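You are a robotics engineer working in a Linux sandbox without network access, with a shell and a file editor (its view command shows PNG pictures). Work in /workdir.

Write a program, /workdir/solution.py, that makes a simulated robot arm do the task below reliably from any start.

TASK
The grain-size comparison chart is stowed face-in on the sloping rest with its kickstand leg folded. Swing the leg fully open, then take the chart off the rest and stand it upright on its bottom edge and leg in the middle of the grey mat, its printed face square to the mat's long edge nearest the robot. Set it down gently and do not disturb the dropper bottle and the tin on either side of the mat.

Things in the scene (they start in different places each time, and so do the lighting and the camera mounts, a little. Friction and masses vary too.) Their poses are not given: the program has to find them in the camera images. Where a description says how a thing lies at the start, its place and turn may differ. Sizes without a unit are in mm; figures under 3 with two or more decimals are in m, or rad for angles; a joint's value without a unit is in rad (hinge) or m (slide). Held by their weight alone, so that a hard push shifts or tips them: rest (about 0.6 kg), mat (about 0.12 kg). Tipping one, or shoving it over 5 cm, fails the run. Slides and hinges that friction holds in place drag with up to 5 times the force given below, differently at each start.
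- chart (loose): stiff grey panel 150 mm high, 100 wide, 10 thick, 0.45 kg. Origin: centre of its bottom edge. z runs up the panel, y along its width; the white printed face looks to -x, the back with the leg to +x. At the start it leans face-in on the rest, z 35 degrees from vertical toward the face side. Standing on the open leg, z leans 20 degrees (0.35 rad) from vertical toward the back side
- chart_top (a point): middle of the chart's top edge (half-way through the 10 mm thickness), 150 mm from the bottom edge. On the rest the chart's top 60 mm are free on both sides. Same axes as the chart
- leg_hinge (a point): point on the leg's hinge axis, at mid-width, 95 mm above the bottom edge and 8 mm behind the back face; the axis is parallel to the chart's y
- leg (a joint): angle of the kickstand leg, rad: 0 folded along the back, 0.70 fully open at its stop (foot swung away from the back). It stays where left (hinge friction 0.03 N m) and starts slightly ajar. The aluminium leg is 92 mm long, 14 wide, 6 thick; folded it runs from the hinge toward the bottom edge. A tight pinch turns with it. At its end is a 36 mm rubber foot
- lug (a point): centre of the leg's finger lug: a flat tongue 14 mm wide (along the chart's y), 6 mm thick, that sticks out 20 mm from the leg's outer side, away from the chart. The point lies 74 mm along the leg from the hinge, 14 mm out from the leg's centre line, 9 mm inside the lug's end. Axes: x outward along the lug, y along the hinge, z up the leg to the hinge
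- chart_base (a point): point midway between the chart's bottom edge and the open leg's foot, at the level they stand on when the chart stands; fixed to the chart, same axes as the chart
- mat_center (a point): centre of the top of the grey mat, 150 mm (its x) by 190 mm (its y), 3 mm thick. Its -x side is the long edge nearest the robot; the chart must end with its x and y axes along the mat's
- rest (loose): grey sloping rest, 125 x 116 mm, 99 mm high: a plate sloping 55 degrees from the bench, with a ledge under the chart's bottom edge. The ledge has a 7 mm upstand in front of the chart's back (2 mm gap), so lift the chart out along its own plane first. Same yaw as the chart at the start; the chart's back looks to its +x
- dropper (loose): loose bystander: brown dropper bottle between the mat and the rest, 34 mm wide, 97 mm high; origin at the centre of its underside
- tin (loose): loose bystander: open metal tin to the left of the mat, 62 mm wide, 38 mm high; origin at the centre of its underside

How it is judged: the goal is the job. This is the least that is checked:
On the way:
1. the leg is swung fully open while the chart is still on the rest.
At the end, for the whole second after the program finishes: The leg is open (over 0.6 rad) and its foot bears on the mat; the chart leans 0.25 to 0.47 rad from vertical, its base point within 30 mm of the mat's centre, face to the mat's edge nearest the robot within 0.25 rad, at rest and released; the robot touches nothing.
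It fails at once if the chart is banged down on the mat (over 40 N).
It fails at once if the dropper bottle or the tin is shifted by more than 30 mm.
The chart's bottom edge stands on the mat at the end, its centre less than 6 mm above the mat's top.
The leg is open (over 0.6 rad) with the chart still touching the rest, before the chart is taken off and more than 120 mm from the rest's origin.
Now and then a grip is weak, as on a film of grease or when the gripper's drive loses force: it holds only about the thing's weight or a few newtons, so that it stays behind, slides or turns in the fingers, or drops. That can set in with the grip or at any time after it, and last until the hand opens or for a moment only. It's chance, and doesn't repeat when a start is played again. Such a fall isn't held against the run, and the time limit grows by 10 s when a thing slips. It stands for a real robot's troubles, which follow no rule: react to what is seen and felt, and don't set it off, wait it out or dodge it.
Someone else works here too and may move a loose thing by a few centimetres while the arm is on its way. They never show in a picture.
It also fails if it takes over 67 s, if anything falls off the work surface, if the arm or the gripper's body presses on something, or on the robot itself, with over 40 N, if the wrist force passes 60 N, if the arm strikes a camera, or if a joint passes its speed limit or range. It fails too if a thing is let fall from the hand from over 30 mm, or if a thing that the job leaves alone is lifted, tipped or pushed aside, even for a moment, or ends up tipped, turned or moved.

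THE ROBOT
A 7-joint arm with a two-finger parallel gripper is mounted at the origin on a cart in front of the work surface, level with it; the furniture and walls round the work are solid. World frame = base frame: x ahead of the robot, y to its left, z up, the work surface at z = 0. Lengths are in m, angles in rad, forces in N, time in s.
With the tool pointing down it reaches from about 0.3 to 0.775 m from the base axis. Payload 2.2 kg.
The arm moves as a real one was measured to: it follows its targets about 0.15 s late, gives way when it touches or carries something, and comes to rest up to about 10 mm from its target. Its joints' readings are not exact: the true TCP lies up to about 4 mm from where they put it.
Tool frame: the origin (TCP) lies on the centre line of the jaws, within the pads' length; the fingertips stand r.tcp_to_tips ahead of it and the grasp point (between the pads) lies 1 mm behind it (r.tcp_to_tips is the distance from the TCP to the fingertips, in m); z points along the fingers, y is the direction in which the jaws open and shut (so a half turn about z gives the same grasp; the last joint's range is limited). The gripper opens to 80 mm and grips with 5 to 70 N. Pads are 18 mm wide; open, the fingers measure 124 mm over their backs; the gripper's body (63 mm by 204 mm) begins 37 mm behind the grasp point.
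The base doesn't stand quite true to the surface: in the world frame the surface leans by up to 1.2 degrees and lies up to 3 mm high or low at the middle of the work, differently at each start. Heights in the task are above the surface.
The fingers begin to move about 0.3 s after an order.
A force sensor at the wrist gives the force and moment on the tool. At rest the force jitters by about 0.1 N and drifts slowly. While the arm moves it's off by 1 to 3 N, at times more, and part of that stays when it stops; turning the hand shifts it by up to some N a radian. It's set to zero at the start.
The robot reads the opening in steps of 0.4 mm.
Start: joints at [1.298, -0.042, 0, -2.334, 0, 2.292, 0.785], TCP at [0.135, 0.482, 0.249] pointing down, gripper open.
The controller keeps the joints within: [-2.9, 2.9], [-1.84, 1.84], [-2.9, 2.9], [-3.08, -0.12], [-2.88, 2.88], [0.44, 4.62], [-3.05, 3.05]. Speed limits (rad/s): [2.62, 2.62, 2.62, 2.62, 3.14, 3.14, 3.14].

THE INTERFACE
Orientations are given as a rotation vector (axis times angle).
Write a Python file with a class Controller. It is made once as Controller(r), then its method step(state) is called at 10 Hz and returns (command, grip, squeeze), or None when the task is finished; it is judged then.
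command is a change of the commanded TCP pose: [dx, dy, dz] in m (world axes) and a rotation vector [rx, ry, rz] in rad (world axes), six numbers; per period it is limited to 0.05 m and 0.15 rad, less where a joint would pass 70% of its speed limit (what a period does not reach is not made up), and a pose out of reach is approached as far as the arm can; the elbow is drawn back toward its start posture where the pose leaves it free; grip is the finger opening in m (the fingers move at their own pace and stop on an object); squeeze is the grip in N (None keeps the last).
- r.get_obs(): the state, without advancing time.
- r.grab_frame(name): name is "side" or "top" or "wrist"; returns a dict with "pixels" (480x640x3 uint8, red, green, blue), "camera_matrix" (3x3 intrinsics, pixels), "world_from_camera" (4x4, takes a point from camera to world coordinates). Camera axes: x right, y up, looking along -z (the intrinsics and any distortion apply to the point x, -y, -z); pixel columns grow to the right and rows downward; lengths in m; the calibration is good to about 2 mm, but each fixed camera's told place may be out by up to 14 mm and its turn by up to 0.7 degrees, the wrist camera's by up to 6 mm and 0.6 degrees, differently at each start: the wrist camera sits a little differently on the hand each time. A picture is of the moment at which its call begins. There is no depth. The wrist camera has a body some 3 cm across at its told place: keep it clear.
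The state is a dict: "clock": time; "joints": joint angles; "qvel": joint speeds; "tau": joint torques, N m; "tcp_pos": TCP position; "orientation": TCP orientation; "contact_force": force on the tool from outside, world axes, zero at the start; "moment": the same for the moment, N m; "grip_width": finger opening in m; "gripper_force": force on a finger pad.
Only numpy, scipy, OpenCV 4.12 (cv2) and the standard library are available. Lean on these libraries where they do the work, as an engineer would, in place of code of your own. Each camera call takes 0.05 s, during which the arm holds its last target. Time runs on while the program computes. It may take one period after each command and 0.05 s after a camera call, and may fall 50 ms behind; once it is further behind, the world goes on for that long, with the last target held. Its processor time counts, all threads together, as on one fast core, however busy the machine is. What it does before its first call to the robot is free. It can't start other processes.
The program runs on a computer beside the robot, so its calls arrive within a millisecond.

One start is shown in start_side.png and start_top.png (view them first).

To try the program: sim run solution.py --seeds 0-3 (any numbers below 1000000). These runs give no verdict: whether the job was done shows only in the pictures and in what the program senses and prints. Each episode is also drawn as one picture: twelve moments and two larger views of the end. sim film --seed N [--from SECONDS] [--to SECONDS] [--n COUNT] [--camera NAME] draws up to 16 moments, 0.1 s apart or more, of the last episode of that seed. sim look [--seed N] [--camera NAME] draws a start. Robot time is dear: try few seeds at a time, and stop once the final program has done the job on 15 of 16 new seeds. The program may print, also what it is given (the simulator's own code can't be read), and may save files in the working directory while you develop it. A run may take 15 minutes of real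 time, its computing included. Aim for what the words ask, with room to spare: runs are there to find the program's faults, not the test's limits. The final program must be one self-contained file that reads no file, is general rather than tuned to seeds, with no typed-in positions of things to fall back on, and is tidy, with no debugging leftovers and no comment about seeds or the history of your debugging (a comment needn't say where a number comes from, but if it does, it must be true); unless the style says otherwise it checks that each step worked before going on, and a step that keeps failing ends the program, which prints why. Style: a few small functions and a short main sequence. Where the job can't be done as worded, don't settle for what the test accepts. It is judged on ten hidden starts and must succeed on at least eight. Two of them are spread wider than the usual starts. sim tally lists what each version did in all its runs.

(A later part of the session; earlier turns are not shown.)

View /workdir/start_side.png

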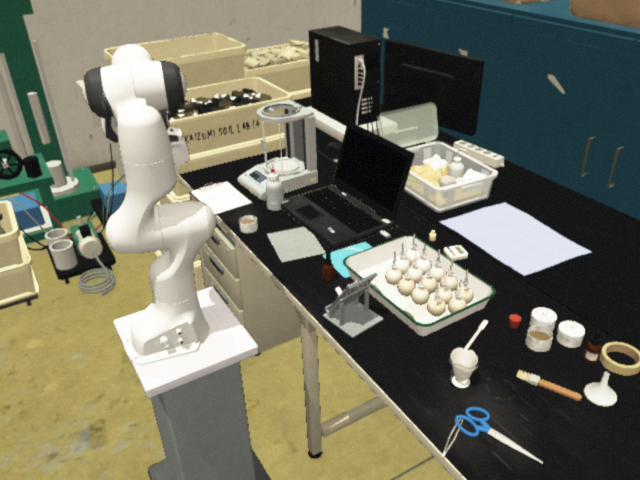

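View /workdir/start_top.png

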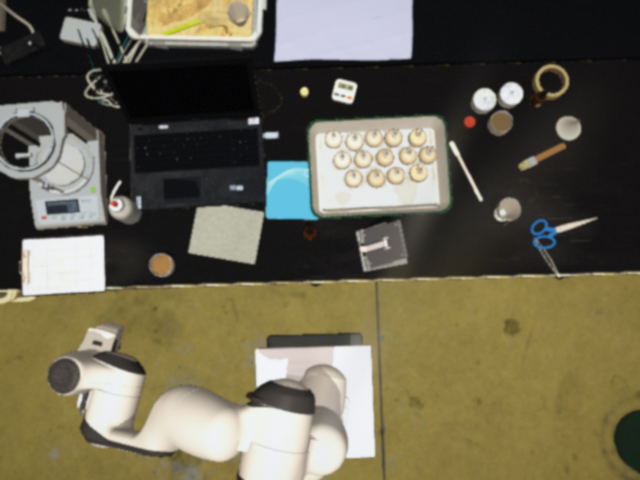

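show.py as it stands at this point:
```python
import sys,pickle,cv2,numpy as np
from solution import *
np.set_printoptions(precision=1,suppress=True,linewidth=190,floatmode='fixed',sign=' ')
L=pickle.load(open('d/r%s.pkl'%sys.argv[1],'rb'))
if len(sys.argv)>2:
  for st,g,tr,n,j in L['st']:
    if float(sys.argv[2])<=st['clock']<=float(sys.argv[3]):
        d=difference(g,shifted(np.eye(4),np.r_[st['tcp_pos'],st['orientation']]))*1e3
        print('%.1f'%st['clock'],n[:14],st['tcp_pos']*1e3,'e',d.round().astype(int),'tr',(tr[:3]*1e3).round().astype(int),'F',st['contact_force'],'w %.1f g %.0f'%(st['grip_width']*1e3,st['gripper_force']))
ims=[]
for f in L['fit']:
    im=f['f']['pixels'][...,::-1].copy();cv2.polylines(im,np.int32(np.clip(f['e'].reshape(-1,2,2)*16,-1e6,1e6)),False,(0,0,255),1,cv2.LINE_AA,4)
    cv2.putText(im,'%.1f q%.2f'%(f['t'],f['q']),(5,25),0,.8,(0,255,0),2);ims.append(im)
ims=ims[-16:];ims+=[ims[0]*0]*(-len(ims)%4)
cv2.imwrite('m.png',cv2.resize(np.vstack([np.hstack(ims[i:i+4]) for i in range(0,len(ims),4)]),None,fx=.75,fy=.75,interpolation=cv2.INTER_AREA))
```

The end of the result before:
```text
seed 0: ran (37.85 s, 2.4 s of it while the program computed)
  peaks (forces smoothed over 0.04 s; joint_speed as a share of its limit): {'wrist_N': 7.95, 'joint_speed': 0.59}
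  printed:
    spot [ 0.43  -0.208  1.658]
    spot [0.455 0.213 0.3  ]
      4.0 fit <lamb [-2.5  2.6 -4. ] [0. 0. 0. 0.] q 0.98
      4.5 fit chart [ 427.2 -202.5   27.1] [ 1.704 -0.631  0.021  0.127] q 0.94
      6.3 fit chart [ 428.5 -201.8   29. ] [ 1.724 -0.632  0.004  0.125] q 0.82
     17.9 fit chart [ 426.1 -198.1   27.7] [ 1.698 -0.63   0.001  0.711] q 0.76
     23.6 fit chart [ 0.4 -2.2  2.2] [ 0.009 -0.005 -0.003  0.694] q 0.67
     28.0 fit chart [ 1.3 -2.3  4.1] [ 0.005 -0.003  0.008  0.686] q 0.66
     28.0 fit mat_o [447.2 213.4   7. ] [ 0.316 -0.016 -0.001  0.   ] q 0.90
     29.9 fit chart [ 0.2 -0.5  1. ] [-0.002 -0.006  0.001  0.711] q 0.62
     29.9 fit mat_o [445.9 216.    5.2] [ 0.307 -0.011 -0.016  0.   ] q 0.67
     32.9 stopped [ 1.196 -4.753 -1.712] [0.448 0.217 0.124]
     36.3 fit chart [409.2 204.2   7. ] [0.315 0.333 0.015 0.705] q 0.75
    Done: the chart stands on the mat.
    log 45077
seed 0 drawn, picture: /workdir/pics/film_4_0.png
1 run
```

```bash
cd /workdir; python3 show.py 45077 8 35 | awk 'NR%2==0'
```

View /workdir/m.png

View /workdir/pics/film_4_0.png

```text
8.2 open_leg/move [ 424.2 -177.3  101.4] e [ 1 -1 -2 -5  7 -2] tr [ 5 -4 -3] F [-1.2  0.2  0.1] w 49.9 g 0
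8.3 open_leg/move [ 424.2 -177.0  100.1] e [ 1 -1 -2 -6  6 -3] tr [ 5 -4 -4] F [-1.4 -0.4  0.5] w 49.9 g 0
8.6 open_leg/move [ 424.7 -177.3   98.7] e [ 1 -3 -9 -7  4 -2] tr [ 6 -4 -4] F [-1.1 -0.0 -0.0] w 49.9 g 0
8.8 open_leg/move [ 424.6 -179.1   93.5] e [  1  -5 -15  -6   3   0] tr [ 6 -5 -4] F [-0.4  0.3  0.4] w 49.9 g 0
8.9 open_leg/move [ 424.5 -182.5   82.0] e [  2  -4 -12  -3   0   5] tr [ 6 -5 -5] F [-2.5 -0.6 -0.4] w 49.9 g 0
9.2 open_leg/move [ 426.0 -185.8   70.7] e [ 0 -1 -2  0 -2  8] tr [ 7 -5 -5] F [-0.6 -0.1 -0.1] w 49.9 g 0
9.3 open_leg/move [ 427.9 -187.0   66.8] e [-2  0  2  1 -1  8] tr [ 6 -5 -3] F [-0.7 -0.1 -0.3] w 49.9 g 0
9.6 open_leg/move [ 428.7 -187.2   67.1] e [-2  1  2  1  0  6] tr [ 5 -5 -2] F [-0.9  0.1 -0.1] w 49.9 g 0
9.8 open_leg/move [ 428.5 -187.5   67.0] e [-2  1  2  1  0  3] tr [ 4 -4 -1] F [-1.2 -0.3  0.0] w 49.9 g 0
9.9 open_leg/set_j [ 428.4 -187.6   66.9] e [-2  1  2  1  0  1] tr [ 3 -4 -1] F [-1.0  0.1  0.2] w 49.9 g 0
10.2 open_leg/set_j [ 428.3 -187.6   66.9] e [-2  1  2  1 -1 -1] tr [ 3 -4 -1] F [-1.0  0.0 -0.2] w 49.9 g 0
10.3 open_leg/set_j [ 428.3 -187.7   66.8] e [-2  1  2  0 -1 -2] tr [ 3 -4 -1] F [-1.0 -0.2 -0.1] w 43.8 g 0
10.6 open_leg/set_j [ 428.2 -187.7   66.8] e [-2  1  2  0 -1 -4] tr [ 3 -4 -1] F [-0.8  0.1  0.1] w 24.2 g 0
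10.8 open_leg/set_j [ 428.2 -187.7   66.7] e [-2  1  2  0 -1 -5] tr [ 3 -4 -1] F [-2.2  0.6  0.6] w 13.6 g 20
10.9 open_leg/follo [ 428.2 -187.8   66.7] e [-2  1  3  3  0 -6] tr [ 3 -4  0] F [-1.7  0.4  1.2] w 13.6 g 20
11.2 open_leg/follo [ 428.2 -187.8   66.7] e [-2  2  4 27  4 -6] tr [ 2 -3  1] F [-1.6  0.1  1.2] w 13.6 g 20
11.3 open_leg/follo [ 428.2 -187.8   66.8] e [-2  4  7 69 13 -4] tr [ 1 -2  3] F [-1.9  0.3 -0.6] w 13.6 g 20
11.6 open_leg/follo [ 427.9 -186.4   68.5] e [ -2   5  10 107  28  -3] tr [ 0 -1  5] F [ 0.0  0.7 -1.4] w 13.6 g 20
11.8 open_leg/follo [ 425.9 -183.6   73.6] e [ -1   5  10 121  25  -1] tr [-1  0  7] F [ 0.4 -0.6 -3.3] w 13.6 g 20
11.9 open_leg/follo [ 424.2 -180.2   79.6] e [  1   4  10 121  16  -2] tr [ 0  1  8] F [ 1.3  0.0 -4.8] w 13.6 g 20
12.2 open_leg/follo [ 423.2 -177.3   86.5] e [  1   3   9 114  11  -4] tr [ 0  1  9] F [ 0.7  0.4 -4.8] w 13.6 g 20
12.3 open_leg/follo [ 422.1 -174.9   94.6] e [  2   2   7 103   9  -4] tr [ 1  1  9] F [ 0.4  1.2 -5.1] w 13.6 g 20
12.6 open_leg/follo [ 421.8 -172.9  103.9] e [ 2  0  3 88 10 -1] tr [ 3  1  8] F [-0.4  1.1 -3.4] w 13.6 g 20
12.8 open_leg/follo [ 420.8 -173.0  109.4] e [ 3  0  1 72 11 -1] tr [ 4  0  6] F [-1.3 -0.8 -4.6] w 13.6 g 20
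12.9 open_leg/follo [ 422.4 -174.0  111.4] e [  2   2   1  48   7   0] tr [ 5  1  5] F [-1.6 -1.6 -3.0] w 13.6 g 20
13.2 open_leg/follo [ 424.0 -173.8  112.1] e [  0   1   0  14   1   0] tr [ 6  2  5] F [-1.0 -1.3 -3.4] w 13.6 g 20
13.3 open_leg/set_j [ 425.0 -172.6  111.4] e [-1  0  1 -3 -2  0] tr [ 6  2  5] F [-1.4 -1.1 -3.3] w 13.6 g 20
13.6 open_leg/set_j [ 425.2 -172.4  111.3] e [-1  0  1 -5 -3  0] tr [ 6  2  5] F [-1.8 -1.2 -3.6] w 13.6 g 20
13.8 open_leg/set_j [ 426.1 -171.1  112.8] e [ -2  -1   0 -12  -2  -1] tr [ 6  2  5] F [-1.3  0.1  1.6] w 20.0 g 0
13.9 open_leg/set_j [ 428.0 -170.6  114.9] e [ -4  -2  -2 -17   0  -3] tr [ 6  2  5] F [-1.4 -0.0  1.6] w 39.3 g 0
14.2 open_leg/set_j [ 427.7 -170.8  115.0] e [ -4  -2  -3 -18  -1  -2] tr [ 6  2  5] F [-1.2  0.1  1.5] w 49.9 g 0
14.3 open_leg/move [ 427.8 -170.6  115.1] e [ -3  -3   2 -19   0  -2] tr [ 5  1  4] F [-1.1 -0.3  1.5] w 49.9 g 0
14.6 open_leg/move [ 428.1 -171.2  115.6] e [ -3  -9  33 -19   0  -1] tr [ 4  1  3] F [-1.1  0.1  0.9] w 49.9 g 0
14.8 open_leg/move [ 432.6 -176.8  133.0] e [ -6 -12  61 -29  12  -3] tr [ 4  1  3] F [-1.2 -0.5  0.4] w 49.9 g 0
14.9 open_leg/move [ 438.1 -185.9  182.1] e [-10 -10  44 -41  35  -2] tr [ 4  1  3] F [-1.5 -1.3  1.4] w 49.9 g 0
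15.2 open_leg/move [ 437.5 -192.2  224.4] e [ -9  -5   6 -39  42   0] tr [ 1  0  2] F [-2.2  0.6  2.7] w 49.9 g 0
15.3 open_leg/move [ 434.9 -193.6  233.3] e [ -6  -3  -3 -36  34  -1] tr [-2 -1  0] F [-0.8 -0.7  1.0] w 49.9 g 0
15.6 open_leg/move [ 431.1 -195.2  231.1] e [ -3  -2   0 -23  14  -3] tr [-4 -2  0] F [-1.1 -0.9  0.9] w 49.9 g 0
15.8 inspect_chart/ [ 428.8 -196.8  230.0] e [  0  -2   0 -18  23 -32] tr [-4 -2  0] F [-0.3 -0.4  1.3] w 49.9 g 0
15.9 inspect_chart/ [ 427.3 -198.4  229.4] e [   3   -8   -1  -25   72 -101] tr [-4 -2  1] F [-0.6  0.4  1.3] w 49.9 g 0
16.1 inspect_chart/ [ 425.1 -202.8  229.3] e [   6  -14   -3  -32  130 -172] tr [-4 -2  1] F [-0.1  0.1  0.6] w 49.9 g 0
16.4 inspect_chart/ [ 425.3 -212.1  229.8] e [   8  -18   -7  -30  183 -227] tr [-4 -2  1] F [-0.1 -0.7  1.5] w 49.9 g 0
16.6 inspect_chart/ [ 427.6 -225.3  225.8] e [   8  -20   -6  -28  215 -260] tr [-4 -2  1] F [-0.8  0.2  0.9] w 49.9 g 0
16.8 inspect_chart/ [ 430.0 -240.2  221.7] e [   8  -21   -6  -29  224 -269] tr [-4 -2  1] F [ 0.1  0.1  1.5] w 49.9 g 0
16.9 inspect_chart/ [ 432.4 -255.4  218.2] e [   8  -19   -5  -26  212 -250] tr [-4 -2  1] F [ 1.2 -1.4  0.7] w 49.9 g 0
17.1 inspect_chart/ [ 434.8 -269.4  214.6] e [   8  -16   -4  -19  179 -206] tr [-4 -2  1] F [ 0.9  0.2  1.9] w 49.9 g 0
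17.4 inspect_chart/ [ 436.9 -281.0  211.5] e [   6  -11   -3  -10  129 -140] tr [-4 -2  1] F [ 1.4 -1.4 -0.7] w 49.9 g 0
17.6 inspect_chart/ [ 438.8 -288.9  209.4] e [  5  -6  -1   3  66 -61] tr [-2 -3  1] F [ 1.8 -0.5 -1.1] w 49.9 g 0
17.8 inspect_chart/ [ 441.4 -292.4  208.7] e [ 2 -2 -1 10 12 -2] tr [ 0 -4  0] F [ 1.6 -1.4 -0.2] w 49.9 g 0
18.2 pick_up/move [ 444.0 -294.7  207.7] e [ -2  -2 -13   6 -20   7] tr [ 0 -4  0] F [ 1.8 -1.6 -0.0] w 49.9 g 0
18.4 pick_up/move [ 442.3 -294.7  202.5] e [ -3  -5 -30   0 -30  -9] tr [ 0 -4  0] F [ 2.9 -0.9  1.9] w 49.9 g 0
18.6 pick_up/move [ 438.0 -298.6  181.0] e [  1  -2 -12 -10 -48   2] tr [ 1 -5 -2] F [ 0.9 -1.0 -0.1] w 49.9 g 0
18.8 pick_up/move [ 438.3 -301.6  167.1] e [  1   1   2 -10 -45   9] tr [ 2 -4 -1] F [ 1.6 -1.4 -0.4] w 49.9 g 0
19.0 pick_up/move [ 441.9 -302.5  166.6] e [ -3   2   2  -5 -26   3] tr [ 1 -3  0] F [ 2.0 -1.7 -0.3] w 49.9 g 0
19.2 pick_up/move [ 442.6 -303.0  166.6] e [ -3   3   3  -4 -11  -2] tr [-1 -2  1] F [ 1.3 -1.7  0.3] w 49.9 g 0
19.4 pick_up/move [ 440.9 -302.0  168.2] e [-2  2  0 -3 -1 -3] tr [-2 -1  2] F [ 1.5 -1.5 -0.2] w 49.9 g 0
19.6 pick_up/move [ 439.6 -300.2  169.1] e [-1  6 -8 -2  4 -2] tr [-2 -1  2] F [ 2.1 -1.4  0.1] w 49.9 g 0
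19.8 pick_up/move [ 438.4 -295.4  163.6] e [ -1  10 -15  -1   5  -3] tr [-2 -1  1] F [ 2.0 -1.6  0.1] w 49.9 g 0
20.0 pick_up/move [ 436.5 -286.9  152.4] e [  0  10 -15   0   3  -6] tr [-2 -1  1] F [ 1.8 -2.1 -0.1] w 49.9 g 0
20.2 pick_up/move [ 434.4 -278.2  140.9] e [  1   6 -11   2   3  -9] tr [-1 -2  1] F [ 1.7 -1.6  0.0] w 49.9 g 0
20.4 pick_up/move [ 433.1 -272.4  133.0] e [  2   1  -4   6   4 -10] tr [ 1 -2  0] F [ 2.0 -1.3 -0.2] w 49.9 g 0
20.6 pick_up/move [ 433.3 -271.1  131.0] e [  2   0  -2   9   6 -11] tr [ 2 -2 -1] F [ 1.9 -1.3  0.1] w 49.9 g 0
20.8 pick_up/move [ 433.5 -271.2  131.0] e [  2   0  -2   9   7 -10] tr [ 3 -2 -2] F [ 1.7 -1.6 -0.0] w 49.9 g 0
21.0 pick_up/move [ 433.4 -270.8  130.2] e [ 2  0 -1  7  6 -9] tr [ 4 -2 -3] F [ 1.8 -1.9  0.2] w 49.9 g 0
21.2 pick_up/set_ja [ 433.3 -270.2  128.6] e [ 2 -1  0  5  3 -5] tr [ 4 -2 -3] F [ 1.7 -1.2  0.1] w 49.9 g 0
21.4 pick_up/set_ja [ 433.7 -270.1  128.2] e [ 2 -1  0  4  2 -2] tr [ 4 -2 -3] F [ 1.6 -1.2 -0.1] w 49.9 g 0
21.6 pick_up/set_ja [ 434.0 -270.2  128.4] e [ 2 -1  0  3  2  0] tr [ 4 -2 -3] F [ 1.6 -1.2 -0.2] w 43.8 g 0
21.8 pick_up/set_ja [ 434.1 -270.0  128.5] e [ 1 -1  0  2  3  1] tr [ 4 -2 -3] F [ 2.0 -1.3  0.1] w 24.2 g 0
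22.0 pick_up/set_ja [ 434.3 -270.7  128.0] e [ 1  0  1  3  4  3] tr [ 4 -2 -3] F [ 2.0 -2.4 -0.6] w 9.4 g 70
22.2 pick_up/move [ 434.3 -270.9  127.8] e [ 1 -1  1  2  5  3] tr [ 5 -2 -3] F [ 0.8 -1.8 -0.3] w 9.4 g 70
22.4 pick_up/move [ 434.4 -270.9  127.9] e [ 2 -4  6  1  5  4] tr [ 5 -3 -3] F [ 0.8 -1.7 -1.3] w 9.4 g 70
22.6 pick_up/move [ 435.0 -271.1  128.0] e [ 2 -8 12  1  6  4] tr [ 6 -4 -1] F [ 0.6  0.9 -5.0] w 9.4 g 70
22.8 pick_up/move [ 438.9 -275.6  131.3] e [-2 -7 13  9 14 10] tr [ 5 -5  2] F [ 1.3 -0.4 -6.7] w 9.4 g 70
23.0 pick_up/move [ 441.5 -282.0  138.7] e [-4 -1  6  9 19 15] tr [ 3 -5  5] F [ 0.7 -0.1 -5.9] w 9.4 g 70
23.2 pick_up/move [ 440.8 -285.2  143.0] e [-4  2  2  5 16 13] tr [ 1 -4  6] F [ 1.2 -1.2 -6.1] w 9.4 g 70
23.4 pick_up/move [ 438.7 -285.0  143.7] e [-2  2  1  2  7  7] tr [ 0 -3  7] F [ 1.8 -1.4 -6.0] w 9.4 g 70
23.6 set_down/move [ 437.4 -283.9  143.9] e [ -1   4   4 -19  -2   2] tr [ 0 -2  7] F [ 2.2 -1.1 -6.2] w 9.4 g 70
24.0 set_down/move [ 437.7 -282.6  144.3] e [  -3   21   28 -156  -24   -1] tr [-1 -2  8] F [ 1.0 -1.4 -7.2] w 9.4 g 70
24.2 set_down/move [ 442.2 -273.2  159.1] e [ -12   40   50 -320  -60   -5] tr [-1 -2  8] F [ 2.7 -3.5 -7.2] w 9.4 g 70
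24.4 set_down/move [ 446.9 -243.8  200.0] e [ -20   36   42 -333  -78  -14] tr [-1 -2  8] F [ 2.6 -2.9 -4.6] w 9.4 g 70
24.6 set_down/move [ 439.5 -208.9  241.3] e [ -13   11   14 -199  -72  -20] tr [-1 -2  8] F [ 2.6  0.4 -3.6] w 9.4 g 70
24.8 set_down/move [ 427.3 -193.6  259.2] e [ -1  -5  -4 -73 -53 -17] tr [-2 -5  4] F [ 0.9  0.4 -6.1] w 9.4 g 70
25.0 set_down/move [ 423.1 -197.6  253.8] e [  3   0   1 -29 -32  -6] tr [-1 -6  4] F [ 1.8 -1.9 -7.3] w 9.4 g 70
25.2 set_down/move [ 424.1 -201.3  249.1] e [  2   3   6  -6 -12   2] tr [ 0 -5  7] F [ 2.2 -2.5 -6.5] w 9.4 g 70
25.4 set_down/move [ 426.9 -200.6  251.2] e [-1  2  4  4 -1  4] tr [ 0 -4  9] F [ 1.8 -1.6 -6.9] w 9.4 g 70
25.6 set_down/move [ 427.3 -199.0  254.6] e [  0  13   0  -1  11 -39] tr [ 0 -3  9] F [ 1.6 -2.2 -6.0] w 9.4 g 70
25.8 set_down/move [ 427.9 -192.2  254.8] e [   2   42    0  -22   27 -139] tr [ 0 -3  9] F [ 1.0 -3.4 -6.2] w 9.4 g 70
26.0 set_down/move [ 433.4 -162.1  252.9] e [   0   67    1  -41   49 -242] tr [ 0 -3  9] F [ 0.7 -4.1 -6.3] w 9.4 g 70
26.2 set_down/move [ 439.1 -108.0  252.1] e [   0   80    1  -48   61 -324] tr [ 0 -3  9] F [ 0.6 -3.5 -6.0] w 9.4 g 70
26.4 set_down/move [440.5 -42.9 251.7] e [   3   86    1  -39   65 -368] tr [ 0 -3  9] F [ 3.4 -4.1 -7.6] w 9.4 g 70
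26.6 set_down/move [ 439.2   27.3  255.6] e [  10   83   -3  -25   80 -365] tr [ 0 -3  9] F [-0.7 -1.2 -4.8] w 9.4 g 70
26.8 set_down/move [ 441.4   94.5  257.9] e [  12   71   -6  -11   91 -318] tr [ 0 -3  9] F [-2.2 -3.7 -6.7] w 9.4 g 70
27.0 set_down/move [ 446.4  150.5  255.7] e [   9   50   -4    1   85 -231] tr [ 0 -3  9] F [ 1.1 -4.6 -6.2] w 9.4 g 70
27.2 set_down/move [ 451.0  190.3  253.7] e [   6   23   -2   18   69 -119] tr [ 0 -3  9] F [ 0.7 -3.5 -6.1] w 9.4 g 70
27.4 set_down/move [ 453.8  208.5  252.6] e [  3   5  -1  35  54 -39] tr [ 1 -2  9] F [ 0.1 -3.0 -6.2] w 9.4 g 70
27.6 set_down/move [ 455.9  207.7  252.5] e [ 1  6 -1 30 32 -3] tr [ 2  1  8] F [ 0.3 -4.6 -5.5] w 9.4 g 70
27.8 set_down/move [ 457.2  208.9  251.9] e [-1  4 -1 16 10 16] tr [ 1  3  8] F [ 0.3 -4.5 -6.0] w 9.4 g 70
28.0 set_down/move [ 456.9  213.2  251.0] e [-1  0 -4  8 -2 21] tr [ 1  4  8] F [ 0.6 -4.0 -6.2] w 9.4 g 70
28.5 set_down/move [ 456.7  214.5  250.2] e [ -3   0 -31   5  -7  26] tr [ 1  4  8] F [-0.2 -5.1 -5.5] w 9.4 g 70
28.7 set_down/move [ 451.5  214.7  233.7] e [ -2   1 -55   5 -33  22] tr [ 1  4  8] F [ 0.4 -3.4 -4.9] w 9.4 g 70
28.9 set_down/move [ 445.7  217.0  192.3] e [  1  -1 -42  -2 -49  23] tr [ 1  4  8] F [ 0.2 -4.4 -7.1] w 9.4 g 70
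29.1 set_down/move [ 442.2  219.3  156.5] e [  4  -3 -10  -7 -56  24] tr [ 2  3  8] F [ 1.4 -3.9 -7.5] w 9.4 g 70
29.3 set_down/move [ 443.9  220.2  147.3] e [  2  -4  -1  -9 -49  22] tr [ 4  1  7] F [-0.1 -4.6 -5.3] w 9.4 g 70
29.5 set_down/move [ 448.1  220.8  146.6] e [ -2  -4   0 -11 -29  16] tr [ 3 -1  7] F [-0.1 -3.1 -6.3] w 9.4 g 70
29.7 set_down/move [ 449.0  219.4  145.0] e [ -3  -3   2  -7 -14   6] tr [ 2 -3  8] F [ 0.3 -4.2 -6.8] w 9.4 g 70
29.9 set_down/move [ 447.5  217.5  145.5] e [-1 -1 -1  0 -2 -1] tr [ 1 -4  9] F [ 0.4 -3.7 -6.6] w 9.4 g 70
30.5 set_down/move [ 445.8  215.7  146.5] e [  2   1 -12   9  10  -7] tr [ 1 -3  8] F [ 0.6 -4.1 -6.2] w 9.4 g 70
30.7 set_down/move [ 444.3  213.6  142.4] e [  3   4 -10  12  15  -8] tr [ 2 -2  6] F [-0.1 -4.6 -5.8] w 9.4 g 70
30.9 set_down/move [ 444.1  212.9  136.8] e [ 4  4 -4 13 16 -9] tr [ 4  0  4] F [ 0.1 -4.1 -6.0] w 9.4 g 70
31.1 set_down/move [ 444.4  213.1  133.4] e [  3   4  -1  14  15 -10] tr [ 5  2  3] F [ 0.0 -4.4 -6.1] w 9.4 g 70
31.3 set_down/move [ 446.9  214.9  132.4] e [ 1  2  0 10 15 -8] tr [ 6  4  3] F [ 0.5 -3.8 -6.8] w 9.4 g 70
31.5 set_down/move [ 449.0  216.8  131.5] e [-1  0  1  2 13 -3] tr [ 6  4  3] F [-0.2 -3.9 -5.8] w 9.4 g 70
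31.7 set_down/move [ 449.7  217.8  130.8] e [-2 -1  0 -2 10  1] tr [ 5  4  4] F [ 0.3 -4.2 -6.2] w 9.4 g 70
31.9 set_down/move [ 449.6  218.0  130.4] e [-2 -1 -1 -4  9  2] tr [ 4  4  4] F [ 0.3 -4.2 -6.2] w 9.4 g 70
32.1 set_down/move [ 449.3  218.0  129.6] e [-2 -1 -2 -3  8  2] tr [ 3  3  5] F [ 0.4 -4.1 -6.2] w 9.4 g 70
32.3 set_down/move [ 448.7  217.7  128.0] e [-1  0 -2 -2  5  1] tr [ 3  3  5] F [ 0.1 -4.4 -6.3] w 9.4 g 70
32.5 set_down/move [ 448.0  217.3  126.1] e [ 0  0 -3 -1  2  0] tr [ 2  3  5] F [ 0.1 -4.2 -5.8] w 9.4 g 70
32.7 set_down/move [ 447.7  217.1  124.7] e [ 0  0 -4  0 -1  0] tr [ 2  3  5] F [ 0.5 -4.5 -4.4] w 9.4 g 70
32.9 set_down/set_j [ 447.8  217.0  124.5] e [ 0  0 -3 -1 -1  0] tr [ 2  3  4] F [ 1.2 -4.8 -1.7] w 9.4 g 70
33.1 set_down/set_j [ 447.9  216.9  124.4] e [ 0  0 -3 -1 -1 -1] tr [ 2  3  4] F [-0.2 -5.2 -0.7] w 9.8 g 20
33.3 set_down/set_j [ 448.6  217.5  124.9] e [-1  0 -3 -2  1 -1] tr [ 2  3  4] F [ 1.1 -4.3  0.1] w 16.3 g 0
33.5 set_down/set_j [ 449.2  218.4  125.5] e [-1 -1 -4 -2  2 -1] tr [ 2  3  4] F [ 0.2 -4.4  0.2] w 35.5 g 0
33.7 set_down/set_j [ 449.3  218.2  125.4] e [-2 -1 -4 -2  2  0] tr [ 2  3  4] F [ 0.5 -4.5  0.1] w 49.5 g 0
33.9 set_down/move [ 449.3  218.2  125.4] e [-1 -1 -1 -2  2  1] tr [ 2  3  3] F [ 0.2 -4.2 -0.2] w 49.9 g 0
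34.1 set_down/move [ 449.7  218.3  125.6] e [ 4  0 16 -1  1  0] tr [ 1  2  2] F [ 0.0 -4.5 -0.8] w 49.9 g 0
34.3 set_down/move [ 455.4  220.0  133.0] e [ 5  0 30 -1  0 -1] tr [ 1  2  2] F [ 0.2 -5.1 -1.0] w 49.9 g 0
34.5 set_down/move [ 464.0  222.1  154.5] e [-1 -1 18 -4  1 -4] tr [ 0  2  3] F [ 1.0 -4.2 -0.6] w 49.9 g 0
34.7 set_down/move [ 466.7  222.6  171.2] e [-3 -1  2 -5  1 -6] tr [-2  1  3] F [ 0.8 -4.0  1.2] w 49.9 g 0
34.9 set_down/move [ 465.0  222.1  172.6] e [-2 -1  0 -3 -5 -8] tr [-3  0  3] F [ 0.2 -3.8 -0.3] w 49.9 g 0
```

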